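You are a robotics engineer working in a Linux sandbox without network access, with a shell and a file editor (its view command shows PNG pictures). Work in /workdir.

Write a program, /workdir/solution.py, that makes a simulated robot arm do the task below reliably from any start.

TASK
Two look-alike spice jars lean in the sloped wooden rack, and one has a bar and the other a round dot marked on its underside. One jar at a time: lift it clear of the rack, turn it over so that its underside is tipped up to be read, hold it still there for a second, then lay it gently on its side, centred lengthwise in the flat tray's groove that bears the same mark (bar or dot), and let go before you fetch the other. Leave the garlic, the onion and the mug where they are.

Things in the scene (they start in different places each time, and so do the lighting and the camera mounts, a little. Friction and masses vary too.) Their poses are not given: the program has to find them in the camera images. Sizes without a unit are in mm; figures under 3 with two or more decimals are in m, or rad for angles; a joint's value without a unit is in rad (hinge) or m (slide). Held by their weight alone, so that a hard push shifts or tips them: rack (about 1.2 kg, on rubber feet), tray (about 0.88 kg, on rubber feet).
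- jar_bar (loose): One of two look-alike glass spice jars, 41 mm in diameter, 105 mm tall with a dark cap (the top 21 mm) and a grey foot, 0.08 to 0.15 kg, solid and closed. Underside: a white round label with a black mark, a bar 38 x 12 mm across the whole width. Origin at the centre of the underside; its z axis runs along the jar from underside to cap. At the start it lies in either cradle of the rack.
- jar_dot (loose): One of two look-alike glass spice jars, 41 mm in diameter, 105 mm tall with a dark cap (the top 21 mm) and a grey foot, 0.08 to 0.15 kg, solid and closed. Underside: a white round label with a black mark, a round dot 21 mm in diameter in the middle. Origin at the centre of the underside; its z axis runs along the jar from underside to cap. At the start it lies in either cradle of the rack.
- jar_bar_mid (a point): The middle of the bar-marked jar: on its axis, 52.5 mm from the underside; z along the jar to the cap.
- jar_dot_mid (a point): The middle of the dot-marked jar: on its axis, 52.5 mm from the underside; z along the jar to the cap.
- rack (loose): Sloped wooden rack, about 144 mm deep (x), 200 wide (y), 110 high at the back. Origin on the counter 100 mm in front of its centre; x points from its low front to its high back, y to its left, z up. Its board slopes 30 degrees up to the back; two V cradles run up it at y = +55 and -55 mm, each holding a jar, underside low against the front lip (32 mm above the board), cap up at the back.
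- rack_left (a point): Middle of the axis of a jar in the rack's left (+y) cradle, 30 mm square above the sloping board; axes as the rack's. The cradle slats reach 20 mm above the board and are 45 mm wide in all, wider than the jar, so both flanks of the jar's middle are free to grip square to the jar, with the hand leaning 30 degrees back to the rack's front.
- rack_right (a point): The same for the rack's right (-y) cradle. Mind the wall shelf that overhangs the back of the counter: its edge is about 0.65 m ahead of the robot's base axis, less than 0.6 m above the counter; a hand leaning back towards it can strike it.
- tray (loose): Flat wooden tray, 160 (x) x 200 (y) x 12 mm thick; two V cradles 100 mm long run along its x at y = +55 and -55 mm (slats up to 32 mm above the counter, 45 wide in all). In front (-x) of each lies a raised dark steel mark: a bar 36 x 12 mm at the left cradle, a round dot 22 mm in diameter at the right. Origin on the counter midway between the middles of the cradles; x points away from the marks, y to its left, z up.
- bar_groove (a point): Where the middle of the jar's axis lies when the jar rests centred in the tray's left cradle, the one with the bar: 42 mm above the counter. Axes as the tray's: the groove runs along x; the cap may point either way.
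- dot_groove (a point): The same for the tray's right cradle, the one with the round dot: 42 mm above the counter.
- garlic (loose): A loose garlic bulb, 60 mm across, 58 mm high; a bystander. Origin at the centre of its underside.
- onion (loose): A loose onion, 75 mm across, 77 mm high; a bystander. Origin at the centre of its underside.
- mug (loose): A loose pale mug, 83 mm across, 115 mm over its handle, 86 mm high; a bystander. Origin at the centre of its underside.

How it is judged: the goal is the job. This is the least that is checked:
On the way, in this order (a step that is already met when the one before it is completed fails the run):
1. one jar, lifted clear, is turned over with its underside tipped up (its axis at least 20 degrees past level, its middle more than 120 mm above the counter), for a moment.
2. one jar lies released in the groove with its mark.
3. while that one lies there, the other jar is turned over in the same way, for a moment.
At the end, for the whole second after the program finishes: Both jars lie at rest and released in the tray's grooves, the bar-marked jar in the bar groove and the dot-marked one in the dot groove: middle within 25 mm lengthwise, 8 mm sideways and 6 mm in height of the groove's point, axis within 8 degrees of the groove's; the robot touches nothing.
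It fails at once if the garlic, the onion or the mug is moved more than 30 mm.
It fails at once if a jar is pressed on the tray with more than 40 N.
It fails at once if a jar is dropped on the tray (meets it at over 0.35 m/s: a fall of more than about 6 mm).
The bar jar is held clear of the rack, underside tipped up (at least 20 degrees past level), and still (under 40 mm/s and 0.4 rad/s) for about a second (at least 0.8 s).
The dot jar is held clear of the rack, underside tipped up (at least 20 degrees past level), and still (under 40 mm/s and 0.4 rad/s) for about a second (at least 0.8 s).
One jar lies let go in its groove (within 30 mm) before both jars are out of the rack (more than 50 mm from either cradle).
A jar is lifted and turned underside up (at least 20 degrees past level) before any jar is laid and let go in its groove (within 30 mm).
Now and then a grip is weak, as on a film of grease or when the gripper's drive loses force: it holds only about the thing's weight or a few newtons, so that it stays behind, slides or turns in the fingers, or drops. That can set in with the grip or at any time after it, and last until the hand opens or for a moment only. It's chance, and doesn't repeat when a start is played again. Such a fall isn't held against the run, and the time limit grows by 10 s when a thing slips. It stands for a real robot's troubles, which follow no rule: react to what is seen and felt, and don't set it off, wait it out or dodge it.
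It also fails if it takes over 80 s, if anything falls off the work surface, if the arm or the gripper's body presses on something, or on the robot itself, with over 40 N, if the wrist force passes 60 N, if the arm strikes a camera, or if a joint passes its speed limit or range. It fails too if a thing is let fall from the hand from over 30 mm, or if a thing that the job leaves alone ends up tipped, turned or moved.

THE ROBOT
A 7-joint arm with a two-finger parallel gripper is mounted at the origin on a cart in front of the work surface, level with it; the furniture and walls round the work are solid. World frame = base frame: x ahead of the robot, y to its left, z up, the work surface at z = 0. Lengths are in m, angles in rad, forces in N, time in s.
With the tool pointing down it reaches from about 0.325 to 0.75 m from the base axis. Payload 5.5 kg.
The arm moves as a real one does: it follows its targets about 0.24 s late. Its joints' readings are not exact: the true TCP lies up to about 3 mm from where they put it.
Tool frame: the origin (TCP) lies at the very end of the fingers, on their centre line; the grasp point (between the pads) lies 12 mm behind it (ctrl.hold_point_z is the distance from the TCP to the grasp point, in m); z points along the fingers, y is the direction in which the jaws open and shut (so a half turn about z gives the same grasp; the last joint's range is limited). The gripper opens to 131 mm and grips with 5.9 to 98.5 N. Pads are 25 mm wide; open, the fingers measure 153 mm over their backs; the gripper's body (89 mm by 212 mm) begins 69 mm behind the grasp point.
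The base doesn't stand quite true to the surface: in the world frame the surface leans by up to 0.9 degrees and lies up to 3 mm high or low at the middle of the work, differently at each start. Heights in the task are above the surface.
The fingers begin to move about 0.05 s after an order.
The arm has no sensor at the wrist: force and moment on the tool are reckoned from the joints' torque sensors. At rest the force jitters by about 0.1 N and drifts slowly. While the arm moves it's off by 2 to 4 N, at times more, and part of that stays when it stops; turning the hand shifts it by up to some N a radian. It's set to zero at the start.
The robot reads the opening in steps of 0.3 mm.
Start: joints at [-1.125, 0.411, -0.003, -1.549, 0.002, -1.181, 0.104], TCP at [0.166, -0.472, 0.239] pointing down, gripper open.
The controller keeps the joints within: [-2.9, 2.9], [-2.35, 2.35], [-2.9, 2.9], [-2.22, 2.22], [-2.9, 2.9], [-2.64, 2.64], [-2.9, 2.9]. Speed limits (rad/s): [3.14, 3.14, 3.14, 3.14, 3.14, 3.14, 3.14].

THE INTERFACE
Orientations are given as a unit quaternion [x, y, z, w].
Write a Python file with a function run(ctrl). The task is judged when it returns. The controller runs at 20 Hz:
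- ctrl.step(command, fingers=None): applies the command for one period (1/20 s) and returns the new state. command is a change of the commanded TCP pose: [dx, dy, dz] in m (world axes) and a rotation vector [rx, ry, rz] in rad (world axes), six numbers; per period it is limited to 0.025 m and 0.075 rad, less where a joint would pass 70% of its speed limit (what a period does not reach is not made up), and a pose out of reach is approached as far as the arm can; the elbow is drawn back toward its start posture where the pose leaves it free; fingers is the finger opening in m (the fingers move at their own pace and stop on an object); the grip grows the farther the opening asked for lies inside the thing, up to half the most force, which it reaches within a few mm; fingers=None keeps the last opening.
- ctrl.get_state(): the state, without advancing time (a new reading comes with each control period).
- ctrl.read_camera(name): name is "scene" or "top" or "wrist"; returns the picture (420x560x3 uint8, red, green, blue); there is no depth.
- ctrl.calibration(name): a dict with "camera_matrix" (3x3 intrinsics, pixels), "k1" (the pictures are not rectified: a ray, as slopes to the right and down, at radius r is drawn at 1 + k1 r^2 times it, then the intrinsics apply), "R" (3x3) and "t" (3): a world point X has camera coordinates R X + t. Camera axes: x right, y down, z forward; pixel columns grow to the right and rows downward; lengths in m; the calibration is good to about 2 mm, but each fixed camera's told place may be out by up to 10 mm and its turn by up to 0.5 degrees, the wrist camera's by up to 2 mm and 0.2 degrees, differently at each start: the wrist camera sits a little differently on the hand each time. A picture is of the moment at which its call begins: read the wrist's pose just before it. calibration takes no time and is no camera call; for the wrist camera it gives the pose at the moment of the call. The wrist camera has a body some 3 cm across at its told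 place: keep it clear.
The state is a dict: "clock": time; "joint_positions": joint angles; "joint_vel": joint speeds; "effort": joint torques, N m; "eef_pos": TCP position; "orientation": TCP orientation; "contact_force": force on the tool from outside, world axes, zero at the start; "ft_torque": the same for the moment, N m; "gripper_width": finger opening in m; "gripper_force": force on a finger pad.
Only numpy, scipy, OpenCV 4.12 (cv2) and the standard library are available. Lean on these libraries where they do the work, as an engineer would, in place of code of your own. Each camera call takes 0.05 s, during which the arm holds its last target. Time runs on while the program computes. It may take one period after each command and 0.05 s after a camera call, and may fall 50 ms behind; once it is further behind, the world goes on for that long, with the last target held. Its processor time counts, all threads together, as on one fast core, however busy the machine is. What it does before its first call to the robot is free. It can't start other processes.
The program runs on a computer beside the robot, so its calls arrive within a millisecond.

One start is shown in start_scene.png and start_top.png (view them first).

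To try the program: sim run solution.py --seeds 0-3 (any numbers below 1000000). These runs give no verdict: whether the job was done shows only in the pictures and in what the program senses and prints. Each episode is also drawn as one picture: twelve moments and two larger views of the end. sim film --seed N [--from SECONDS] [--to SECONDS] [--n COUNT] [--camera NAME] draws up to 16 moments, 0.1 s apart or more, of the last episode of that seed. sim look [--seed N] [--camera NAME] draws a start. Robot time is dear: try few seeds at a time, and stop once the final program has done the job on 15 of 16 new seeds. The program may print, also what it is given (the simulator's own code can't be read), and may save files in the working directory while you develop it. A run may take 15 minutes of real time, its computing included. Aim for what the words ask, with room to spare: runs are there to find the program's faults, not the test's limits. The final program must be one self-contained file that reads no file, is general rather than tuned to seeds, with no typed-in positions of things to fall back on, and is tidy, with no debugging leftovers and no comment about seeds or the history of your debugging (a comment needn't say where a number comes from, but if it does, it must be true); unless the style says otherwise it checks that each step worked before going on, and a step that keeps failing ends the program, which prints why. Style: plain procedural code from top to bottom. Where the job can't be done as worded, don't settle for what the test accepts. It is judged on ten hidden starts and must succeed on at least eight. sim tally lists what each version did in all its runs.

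View /workdir/start_scene.png

View /workdir/start_top.png

```bash
cd /workdir; ls -la; sim --help; sim run --help; sim look --help; sim film --help; nproc; python3 -c "import cv2, scipy, numpy; print(cv2.__version__, scipy.__version__, numpy.__version__)"
```

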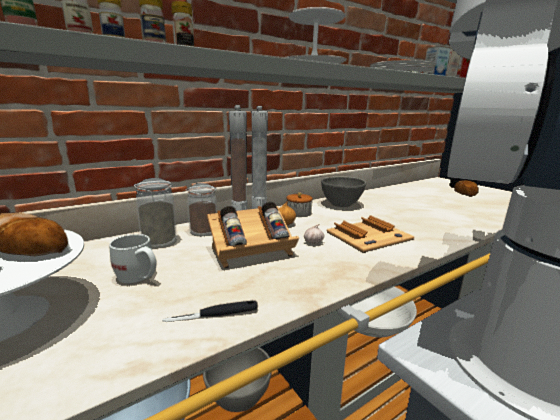

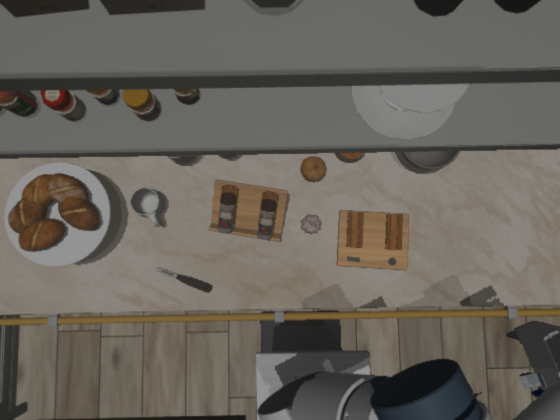

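```text
total 668
drwxr-xr-x  3 agent agent   4096 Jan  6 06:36 .
drwxr-xr-x 23 root  root    4096 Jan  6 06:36 ..
drwxr-xr-x  2 agent agent   4096 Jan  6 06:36 pics
-rw-r--r--  1 agent agent 428039 Jan  1  1970 start_scene.png
-rw-r--r--  1 agent agent 238190 Jan  1  1970 start_top.png
usage: sim [-h] {run,look,film,tally} ...

positional arguments:
  {run,look,film,tally}

options:
  -h, --help            show this help message and exit
usage: sim run [-h] [--seeds SEEDS] [--film] program

positional arguments:
  program

options:
  -h, --help     show this help message and exit
  --seeds SEEDS
  --film
usage: sim look [-h] [--seed SEED] [--camera CAMERA]

options:
  -h, --help       show this help message and exit
  --seed SEED
  --camera CAMERA
usage: sim film [-h] [--seed SEED] [--from START] [--to STOP] [--n N]
                [--camera CAMERA]

options:
  -h, --help       show this help message and exit
  --seed SEED
  --from START
  --to STOP
  --n N
  --camera CAMERA
4
4.12.0 1.16.1 2.3.5
```

```bash
cd /workdir; for s in 1 2 3 4 5 6; do sim look --seed $s --camera top; done; sim look --seed 1 --camera wrist; sim look --seed 1 --camera scene; ls pics; sim tally
```

```text
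picture: /workdir/pics/look_1.png
picture: /workdir/pics/look_2.png
picture: /workdir/pics/look_3.png
picture: /workdir/pics/look_4.png
picture: /workdir/pics/look_5.png
picture: /workdir/pics/look_6.png
picture: /workdir/pics/look_7.png
picture: /workdir/pics/look_8.png
look_1.png
look_2.png
look_3.png
look_4.png
look_5.png
look_6.png
look_7.png
look_8.png
no runs yet
```

```bash
cd /workdir; python3 -c "
import cv2,numpy as np
im=[cv2.imread(f'pics/look_{i}.png') for i in range(1,9)]
print([i.shape for i in im])
cv2.imwrite('m.png',np.vstack([np.hstack(im[0:3]),np.hstack(im[3:6]),np.hstack([im[6],im[7],im[7]*0])]))"
```

View /workdir/m.png

```text
[(420, 560, 3), (420, 560, 3), (420, 560, 3), (420, 560, 3), (420, 560, 3), (420, 560, 3), (420, 560, 3), (420, 560, 3)]
```

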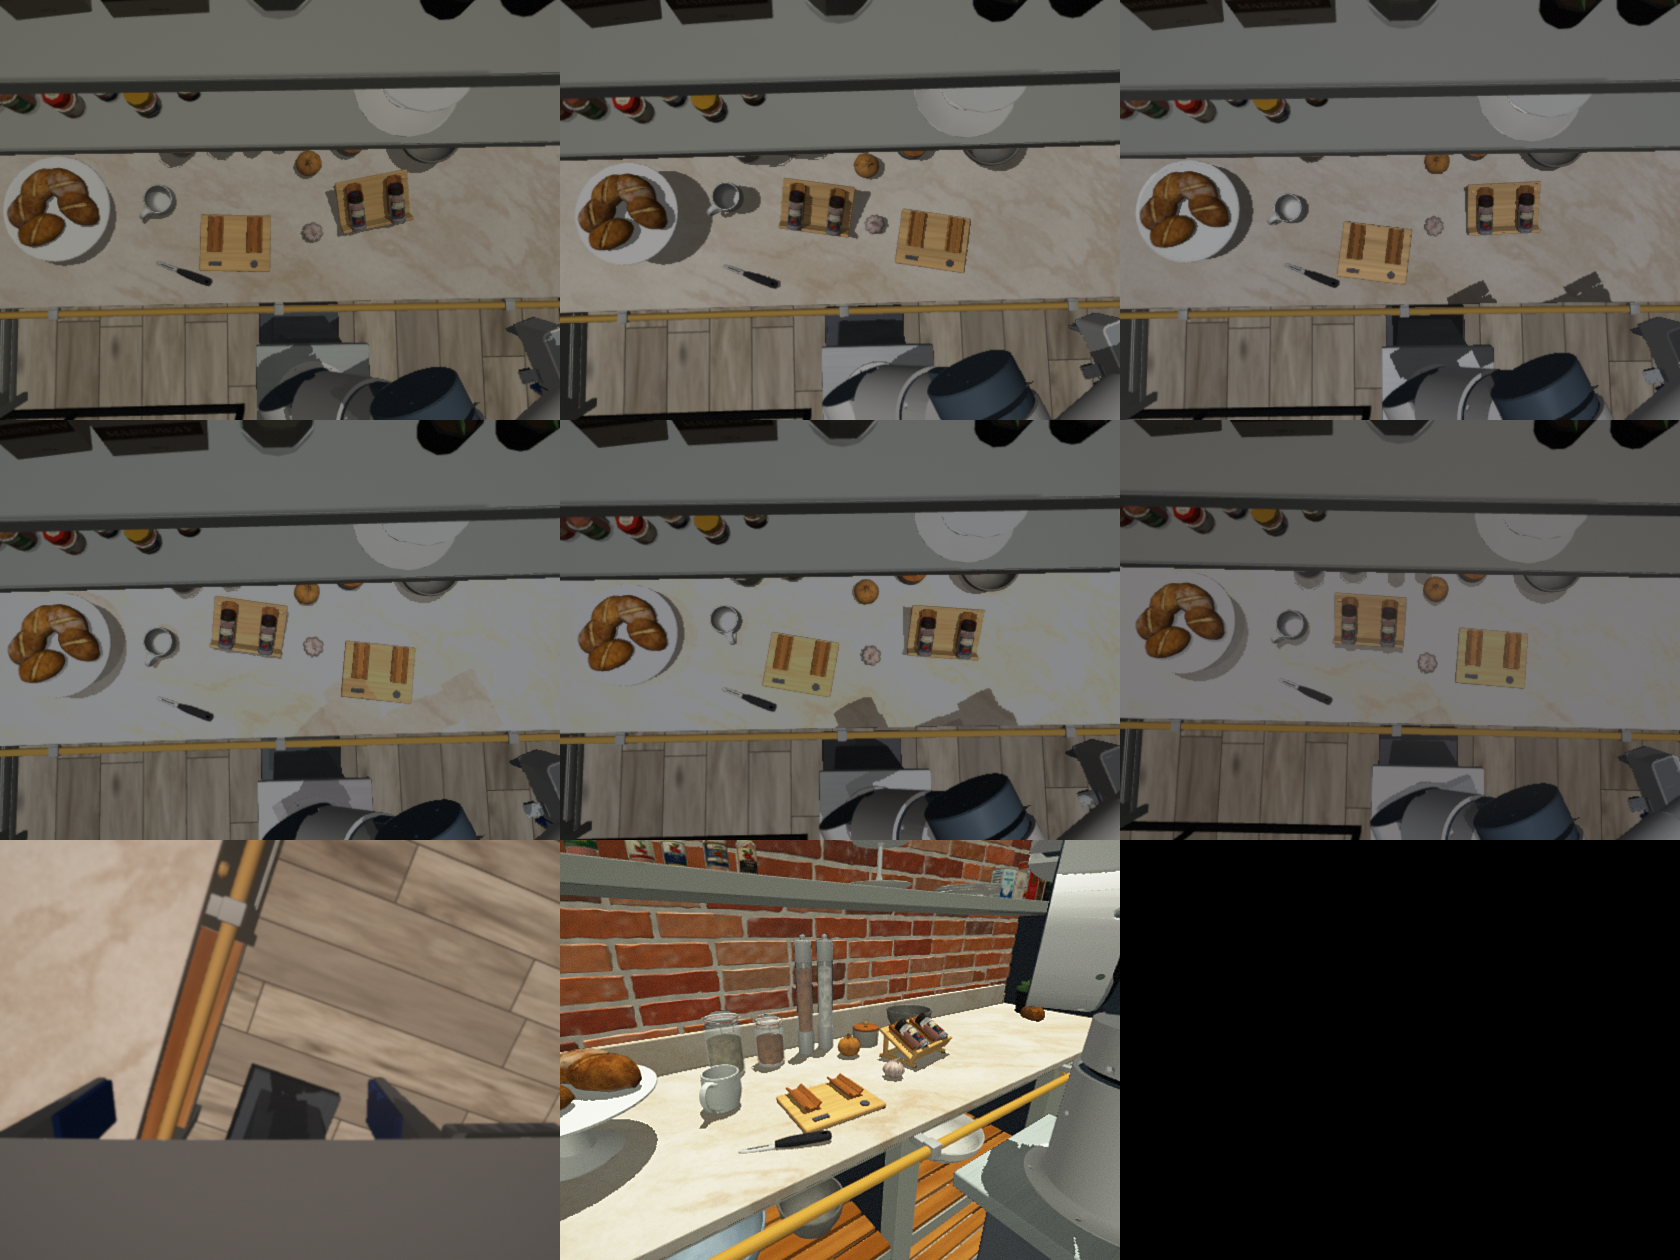

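```bash
cd /workdir; mkdir -p d; cat > probe0.py <<'E'
import numpy as np, pickle
from scipy.spatial.transform import Rotation as Rot
def run(ctrl):
    np.set_printoptions(precision=4,suppress=True)
    print(ctrl.get_state(), ctrl.hold_point_z, [a for a in dir(ctrl) if a[0]!='_'])
    D={}
    for n in ['scene','top','wrist']:
        c=ctrl.calibration(n); print(n,c); print('pos',-np.array(c['R']).T@np.array(c['t']))
        D[n]=(ctrl.read_camera(n),c)
    log=[ctrl.get_state()]
    for cmd,n in [([0,0,.01,0,0,0],8),([0,0,0,.04,0,0],10),([0,0,0,-.04,0,0],10),([0,0,0,0,.04,0],10),([0,0,0,0,-.04,0],10),([0.01,0.01,0,0,0,.04],12),([0]*6,15)]:
        for i in range(n): log.append(ctrl.step(cmd))
    D['log']=log
    pickle.dump(D,open('d/p0.pkl','wb'))
    print(log[-1])
E
sim run probe0.py --seeds 1
```

```text
seed 1: ran (5.2 s)
  peaks (forces smoothed over 0.04 s; joint_speed as a share of its limit): {'wrist_N': 2.81, 'joint_speed': 0.34}
  printed:
    {'clock': 0.0, 'joint_positions': array([-1.1255,  0.4115, -0.0022, -1.5492,  0.0027, -1.1811,  0.1039]), 'joint_vel': array([-0.0008, -0.0006,  0.002 ,  0.0017,  0.0013,  0.0016,  0.0007]), 'effort': array([  0.5267, -83.5998,  -4.5145,  30.1023,  -1.8068,  -0.0735,
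             0.0529]), 'eef_pos': array([ 0.1666, -0.4713,  0.2383]), 'orientation': array([ 0.8161, -0.5779,  0.0003, -0.0008]), 'contact_force': array([0., 0., 0.]), 'ft_torque': array([ 0.0031, -0.0071,  0.0021]), 'gripper_force': 0.0, 'gripper_width': 0.13115} 0.0115 ['PlanningError', 'calibration', 'get_state', 'hold_point_z', 'read_camera', 'step']
    scene {'camera_matrix': array([[312.0323,   0.    , 275.3116],
           [  0.    , 312.0323, 207.7887],
           [  0.    ,   0.    ,   1.    ]]), 'k1': 0.0235259761398842, 'R': array([[-0.5514, -0.8342,  0.0007],
           [-0.2987,  0.1967, -0.9339],
           [ 0.7789, -0.5151, -0.3576]]), 't': array([0.4096, 0.2144, 0.4743])}
    pos [-0.0795  0.5439  0.3696]
    top {'camera_matrix': array([[481.6897,   0.    , 279.3695],
           [  0.    , 481.6897, 205.6094],
           [  0.    ,   0.    ,   1.    ]]), 'k1': 0.01827430342136918, 'R': array([[-0.0191, -0.9998,  0.0036],
           [-0.9979,  0.0188, -0.0623],
           [ 0.0622, -0.0048, -0.9981]]), 't': array([0.1072, 0.5345, 1.3518])}
    pos [0.4514 0.1036 1.382 ]
    wrist {'camera_matrix': array([[372.3549,   0.    , 282.3691],
           [  0.    , 372.3549, 209.6619],
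           [  0.    ,   0.    ,   1.    ]]), 'k1': -0.037094366162645435, 'R': array([[-0.9432, -0.3322, -0.0012],
           [-0.3235,  0.9176,  0.231 ],
           [-0.0756,  0.2183, -0.973 ]]), 't': array([-0.0202,  0.4566,  0.5398])}
    pos [ 0.1694 -0.5435  0.4197]
    {'clock': 3.9, 'joint_positions': array([-0.8535,  0.2184,  0.102 , -1.5705, -0.0243, -1.3516,  0.0042]), 'joint_vel': array([ 0.0474,  0.0171, -0.0605,  0.0035, -0.0007,  0.0003, -0.0127]), 'effort': array([  9.7074, -10.9102, -15.1911,  27.3329,  -1.7013,   2.4427,
            -0.4639]), 'eef_pos': array([ 0.2849, -0.3517,  0.3199]), 'orientation': array([ 0.93  , -0.3676,  0.0008,  0.0012]), 'contact_force': array([ 0.8918,  3.3983, -0.573 ]), 'ft_torque': array([0.1547, 0.0263, 0.226 ]), 'gripper_force': 0.0, 'gripper_width': 0.13115}
seed 1 drawn, picture: /workdir/pics/film_1_1.png
1 run
```

View /workdir/pics/film_1_1.png

```bash
cd /workdir; cat > a.py <<'E'
import pickle,numpy as np
from scipy.spatial.transform import Rotation as Rot
np.set_printoptions(precision=4,suppress=True,linewidth=150)
D=pickle.load(open('d/p0.pkl','rb'))
s=D['log'][0]; R=Rot.from_quat(s['orientation']).as_matrix(); c=D['wrist'][1]
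print(R); print('cam in tool',R.T@(-c['R'].T@c['t']-s['eef_pos'])); print(R.T@c['R'].T)
for s in D['log'][::2]: print(s['clock'],s['joint_positions'],s['eef_pos'],s['contact_force'])
E
python3 a.py
```

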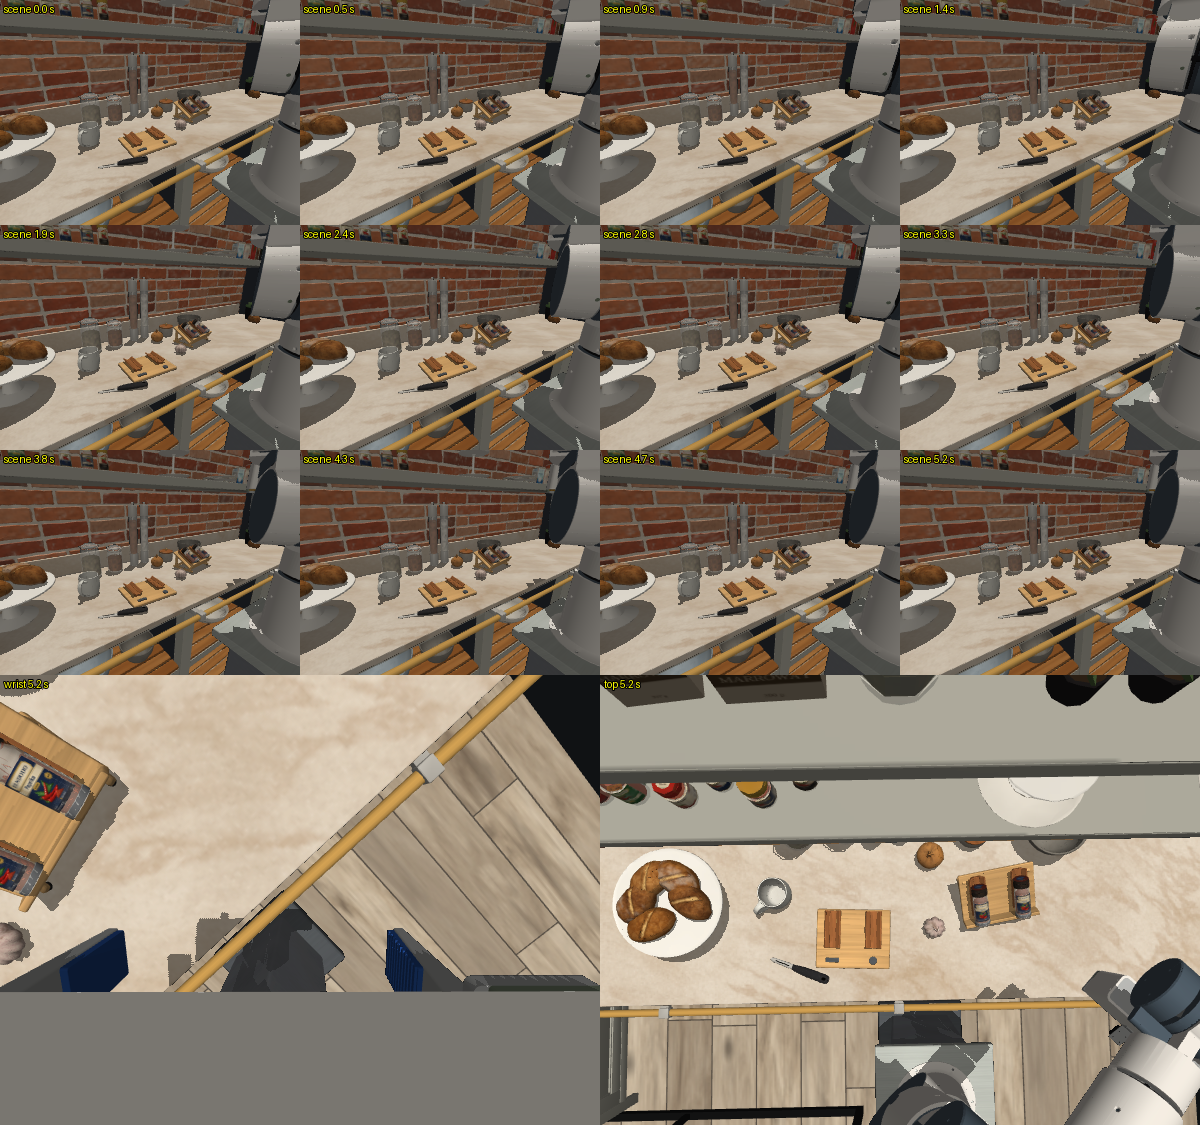

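```text
[[ 0.3319 -0.9433  0.0014]
 [-0.9433 -0.3319  0.0008]
 [-0.0003 -0.0016 -1.    ]]
cam in tool [ 0.0689  0.021  -0.1815]
[[ 0.0003 -0.973  -0.2307]
 [ 1.      0.0002  0.0004]
 [-0.0004 -0.2307  0.973 ]]
0.15 [-1.1255  0.4114 -0.0022 -1.5492  0.0027 -1.1811  0.1039] [ 0.1666 -0.4714  0.2383] [-0.1981 -0.0407 -0.0583]
0.25 [-1.1255  0.4114 -0.0023 -1.549   0.0027 -1.1812  0.1039] [ 0.1666 -0.4715  0.2384] [-0.744   0.2286 -0.7126]
0.35 [-1.1256  0.4077 -0.0021 -1.5401  0.0029 -1.1962  0.1039] [ 0.1664 -0.4707  0.2431] [ 1.4287  1.6446 -2.0296]
0.45 [-1.127   0.3954 -0.0011 -1.5157  0.0027 -1.2312  0.1042] [ 0.1663 -0.4711  0.2571] [0.4324 1.6391 0.2539]
0.55 [-1.1304  0.3812  0.0041 -1.4839  0.0007 -1.2755  0.106 ] [ 0.1667 -0.4716  0.2745] [ 0.4101 -0.162  -1.0279]
0.65 [-1.1351  0.3677  0.0108 -1.4469 -0.0014 -1.3259  0.1077] [ 0.1669 -0.4717  0.2934] [ 0.7596  2.2803 -0.3472]
0.75 [-1.1501  0.3678  0.0255 -1.3929 -0.0013 -1.3941  0.1075] [ 0.1665 -0.472   0.311 ] [-0.3322  2.4801 -1.4979]
0.85 [-1.181   0.3957  0.0511 -1.3179  0.0051 -1.4818  0.1001] [ 0.1658 -0.4732  0.3212] [0.6668 0.7422 1.9744]
0.95 [-1.2184  0.4467  0.0854 -1.2346  0.015  -1.5797  0.0952] [ 0.166  -0.4729  0.3224] [-0.6549  2.873  -0.2872]
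1.05 [-1.256   0.5054  0.1248 -1.1448  0.0213 -1.6828  0.0946] [ 0.166  -0.473   0.3225] [ 0.4999 -0.7473 -0.2604]
1.15 [-1.2908  0.5675  0.168  -1.0524  0.024  -1.786   0.0982] [ 0.1662 -0.4735  0.3222] [ 1.3686  0.3981 -0.1695]
1.25 [-1.311   0.6032  0.1907 -1.0141  0.0246 -1.8271  0.1006] [ 0.165  -0.4747  0.3168] [ 0.3774 -1.4321 -1.9949]
1.35 [-1.3055  0.5854  0.1853 -1.0403  0.025  -1.7991  0.1006] [ 0.1666 -0.4744  0.3167] [ 0.337  -1.406  -0.0344]
1.45 [-1.2842  0.5387  0.1593 -1.1076  0.0249 -1.7259  0.0985] [ 0.168  -0.4736  0.3174] [-0.1925 -0.2838 -0.872 ]
1.55 [-1.252   0.4807  0.1261 -1.1893  0.0206 -1.6339  0.0982] [ 0.1695 -0.473   0.3191] [ 1.4757  0.8992 -0.4094]
1.65 [-1.2136  0.4219  0.0917 -1.2768  0.0083 -1.535   0.1038] [ 0.1694 -0.4727  0.3202] [ 0.4063  0.4285 -0.7848]
1.75 [-1.1694  0.3815  0.0662 -1.3365 -0.0231 -1.473   0.1316] [ 0.1673 -0.4716  0.3231] [-1.0229  0.8114  0.2612]
1.85 [-1.1223  0.3772  0.0579 -1.3568 -0.0742 -1.4585  0.177 ] [ 0.1673 -0.471   0.3231] [-0.6948  0.7089 -1.6937]
1.95 [-1.0746  0.3877  0.0567 -1.3563 -0.1337 -1.4684  0.2293] [ 0.1685 -0.4719  0.3245] [1.429  0.5471 2.0663]
2.05 [-1.0295  0.4159  0.057  -1.3476 -0.1934 -1.4999  0.2815] [ 0.167  -0.4698  0.3219] [ 1.1958  1.3082 -1.2203]
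2.15 [-0.9873  0.4499  0.0574 -1.3286 -0.2513 -1.5377  0.3288] [ 0.1665 -0.4703  0.3215] [-0.0677  0.7299 -0.8468]
2.25 [-0.9646  0.4705  0.0588 -1.321  -0.2749 -1.5524  0.3478] [ 0.1697 -0.4697  0.3183] [ 3.9329  1.735  -1.7264]
2.35 [-0.9732  0.4648  0.0568 -1.3213 -0.2651 -1.5424  0.3369] [ 0.1696 -0.472   0.3188] [ 2.8635  0.5073 -0.7816]
2.45 [-1.0016  0.4419  0.0515 -1.3357 -0.2211 -1.5116  0.3023] [ 0.1694 -0.4717  0.3178] [ 1.5007  1.9449 -1.335 ]
2.55 [-1.0406  0.4118  0.0452 -1.3529 -0.1665 -1.4765  0.2544] [ 0.1676 -0.472   0.3188] [ 1.0857  1.2892 -0.4645]
2.65 [-1.0851  0.3831  0.0398 -1.371  -0.1033 -1.4413  0.1982] [ 0.1668 -0.4718  0.3193] [ 1.0316  0.6967 -0.0044]
2.75 [-1.1115  0.3559  0.0366 -1.3959 -0.0576 -1.4138  0.1496] [ 0.1678 -0.4678  0.3198] [-1.2838 -0.4687 -1.32  ]
2.85 [-1.1016  0.3273  0.0387 -1.4284 -0.035  -1.3947  0.114 ] [ 0.178  -0.4562  0.3207] [-1.1697 -0.3279  0.5702]
2.95 [-1.0708  0.2998  0.0495 -1.4622 -0.0267 -1.3813  0.0874] [ 0.1952 -0.4399  0.3212] [-0.6108  0.5211  0.8399]
3.05 [-1.0301  0.2748  0.0647 -1.4939 -0.0242 -1.3715  0.066 ] [ 0.2157 -0.4213  0.3214] [1.3897 1.0074 0.0471]
3.15 [-0.986   0.2527  0.0809 -1.5219 -0.0242 -1.3642  0.0479] [ 0.2361 -0.4019  0.3215] [ 1.2265  1.9957 -0.4361]
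3.25 [-0.9408  0.234   0.0986 -1.5455 -0.0241 -1.3589  0.0321] [ 0.2569 -0.3818  0.3214] [ 2.9238  1.8742 -1.366 ]
3.35 [-0.9045  0.2214  0.1119 -1.5603 -0.0239 -1.3556  0.0209] [ 0.273  -0.3662  0.3217] [ 1.9216  3.1936 -0.3597]
3.45 [-0.8853  0.2178  0.1149 -1.5674 -0.0241 -1.3534  0.0142] [ 0.2796 -0.3587  0.3208] [1.7844 2.8665 0.6429]
3.55 [-0.8748  0.2181  0.1147 -1.5704 -0.0242 -1.3524  0.0104] [ 0.2825 -0.3551  0.3197] [ 3.2756  3.802  -1.4707]
3.65 [-0.8673  0.218   0.1147 -1.5706 -0.0242 -1.3518  0.008 ] [ 0.2853 -0.3531  0.3197] [ 1.6211  2.1489 -0.7702]
3.75 [-0.8609  0.218   0.1125 -1.5706 -0.0241 -1.3515  0.0062] [ 0.2867 -0.3517  0.3197] [ 2.3349  3.3338 -2.017 ]
3.85 [-0.856   0.218   0.1053 -1.5707 -0.0242 -1.3516  0.0048] [ 0.2853 -0.3517  0.32  ] [ 1.2275  3.6159 -1.9739]
```

```bash
cd /workdir; cat > kin.py <<'E'
import pickle,numpy as np
from scipy.spatial.transform import Rotation as Rot
from scipy.optimize import least_squares
import itertools
np.set_printoptions(precision=4,suppress=True,linewidth=150)
D=pickle.load(open('d/p0.pkl','rb'))
Q=np.array([s['joint_positions'] for s in D['log']]);P=np.array([s['eef_pos'] for s in D['log']]);O=Rot.from_quat([s['orientation'] for s in D['log']])
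best=[]
for sg in itertools.product([1,-1],repeat=7):
    R=Rot.identity(len(Q))
    for i in range(7):
        ax=np.array([0,0,1.]) if i%2==0 else np.array([0,1.,0])
        R=R*Rot.from_rotvec(np.outer(Q[:,i],ax*sg[i]))
    E=R.inv()*O
    best.append(((E*E.mean().inv()).magnitude().max(),sg,E.mean().as_matrix()))
best.sort(key=lambda t:t[0]); print(best[:3])
sg=best[0][1]
R=Rot.identity(len(Q)); Rs=[]
for i in range(7):
    ax=np.array([0,0,1.]) if i%2==0 else np.array([0,1.,0])
    R=R*Rot.from_rotvec(np.outer(Q[:,i],ax*sg[i])); Rs.append(R.as_matrix())
cols=[np.tile([0,0,1.],(len(Q),1)),Rs[2][:,:,2],Rs[4][:,:,2],Rs[6][:,:,2]]
for extra in [[],[Rs[0][:,:,0],Rs[2][:,:,0],Rs[3][:,:,0],Rs[5][:,:,0],Rs[0][:,:,1],Rs[2][:,:,1],Rs[4][:,:,1]]]:
    A=np.stack([c.ravel() for c in cols+extra],1); x=np.linalg.lstsq(A,P.ravel(),rcond=None)[0]; print(x,np.abs(A@x-P.ravel()).max())
E
python3 kin.py
```

```text
[(np.float64(7.578744080329031e-16), (1, 1, 1, -1, 1, -1, 1), array([[-1., -0.,  0.],
       [ 0., -1., -0.],
       [ 0.,  0.,  1.]])), (np.float64(0.21850767677698993), (1, 1, 1, 1, -1, 1, 1), array([[-0.8249, -0.0054, -0.5653],
       [-0.0395, -0.997 ,  0.0672],
       [-0.5639,  0.0778,  0.8221]])), (np.float64(0.2331557319464666), (1, 1, -1, -1, 1, -1, 1), array([[-0.9899, -0.1418,  0.0027],
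       [ 0.1418, -0.989 ,  0.0422],
       [-0.0033,  0.0422,  0.9991]]))]
[0.2926 0.6437 0.2913 0.5268] 0.06044999741745358
[ 0.3554  0.4363  0.3494  0.3842 -0.     -0.     -0.      0.      0.1194 -0.0977 -0.0742] 1.6653345369377348e-15
```

```bash
cd /workdir; for s in $(seq 7 24); do sim look --seed $s --camera top >/dev/null; done; python3 -c "
import cv2,numpy as np
ids=list(range(1,7))+list(range(9,27))
im=[cv2.resize(cv2.imread(f'pics/look_{i}.png')[135:315,130:450],None,fx=1.5,fy=1.5,interpolation=cv2.INTER_CUBIC) for i in ids]
cv2.imwrite('m.png',np.vstack([np.hstack(im[i:i+4]) for i in range(0,24,4)]))"
```

View /workdir/m.png

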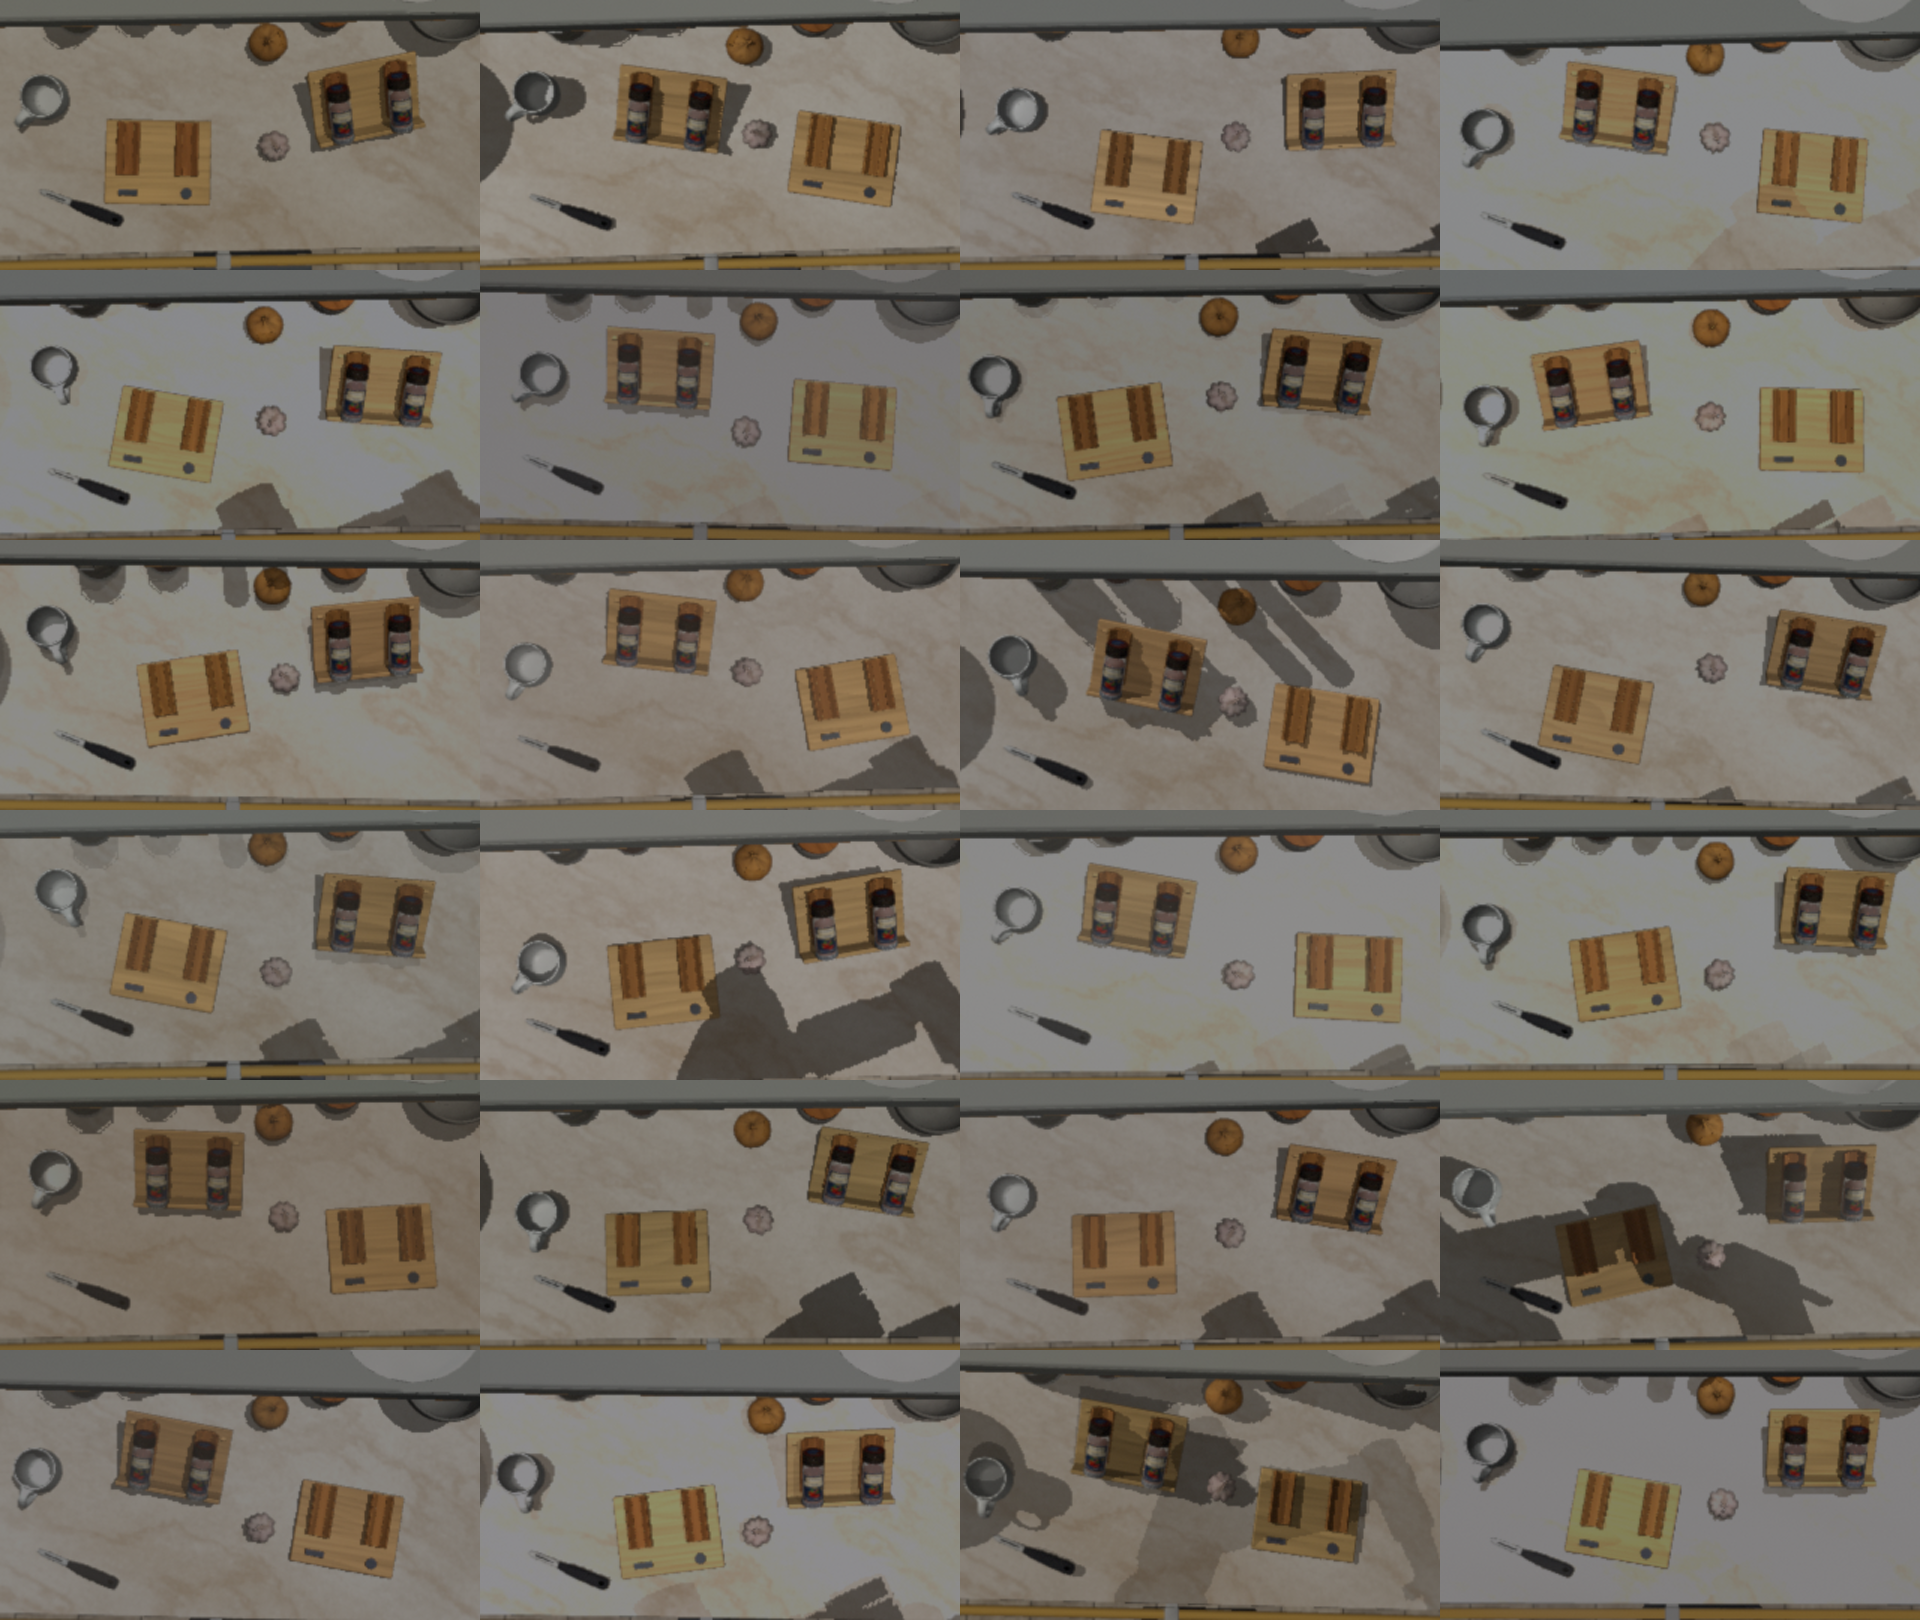

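```bash
cd /workdir; python3 -c "
import cv2,numpy as np
ids=list(range(1,7))+list(range(9,27))
def f(i):
    a=cv2.GaussianBlur(cv2.imread(f'pics/look_{i}.png')[135:315,130:450].astype('f4'),(0,0),.7)+4
    w=np.log((a[...,2]+a[...,1])/2/a[...,0]); w-=np.median(w)
    return cv2.resize(np.clip(w*250+70,0,255).astype('u1'),None,fx=1.25,fy=1.25)
im=[f(i) for i in ids]
cv2.imwrite('m.png',np.vstack([np.hstack(im[i:i+4]) for i in range(0,24,4)]))"
```

View /workdir/m.png

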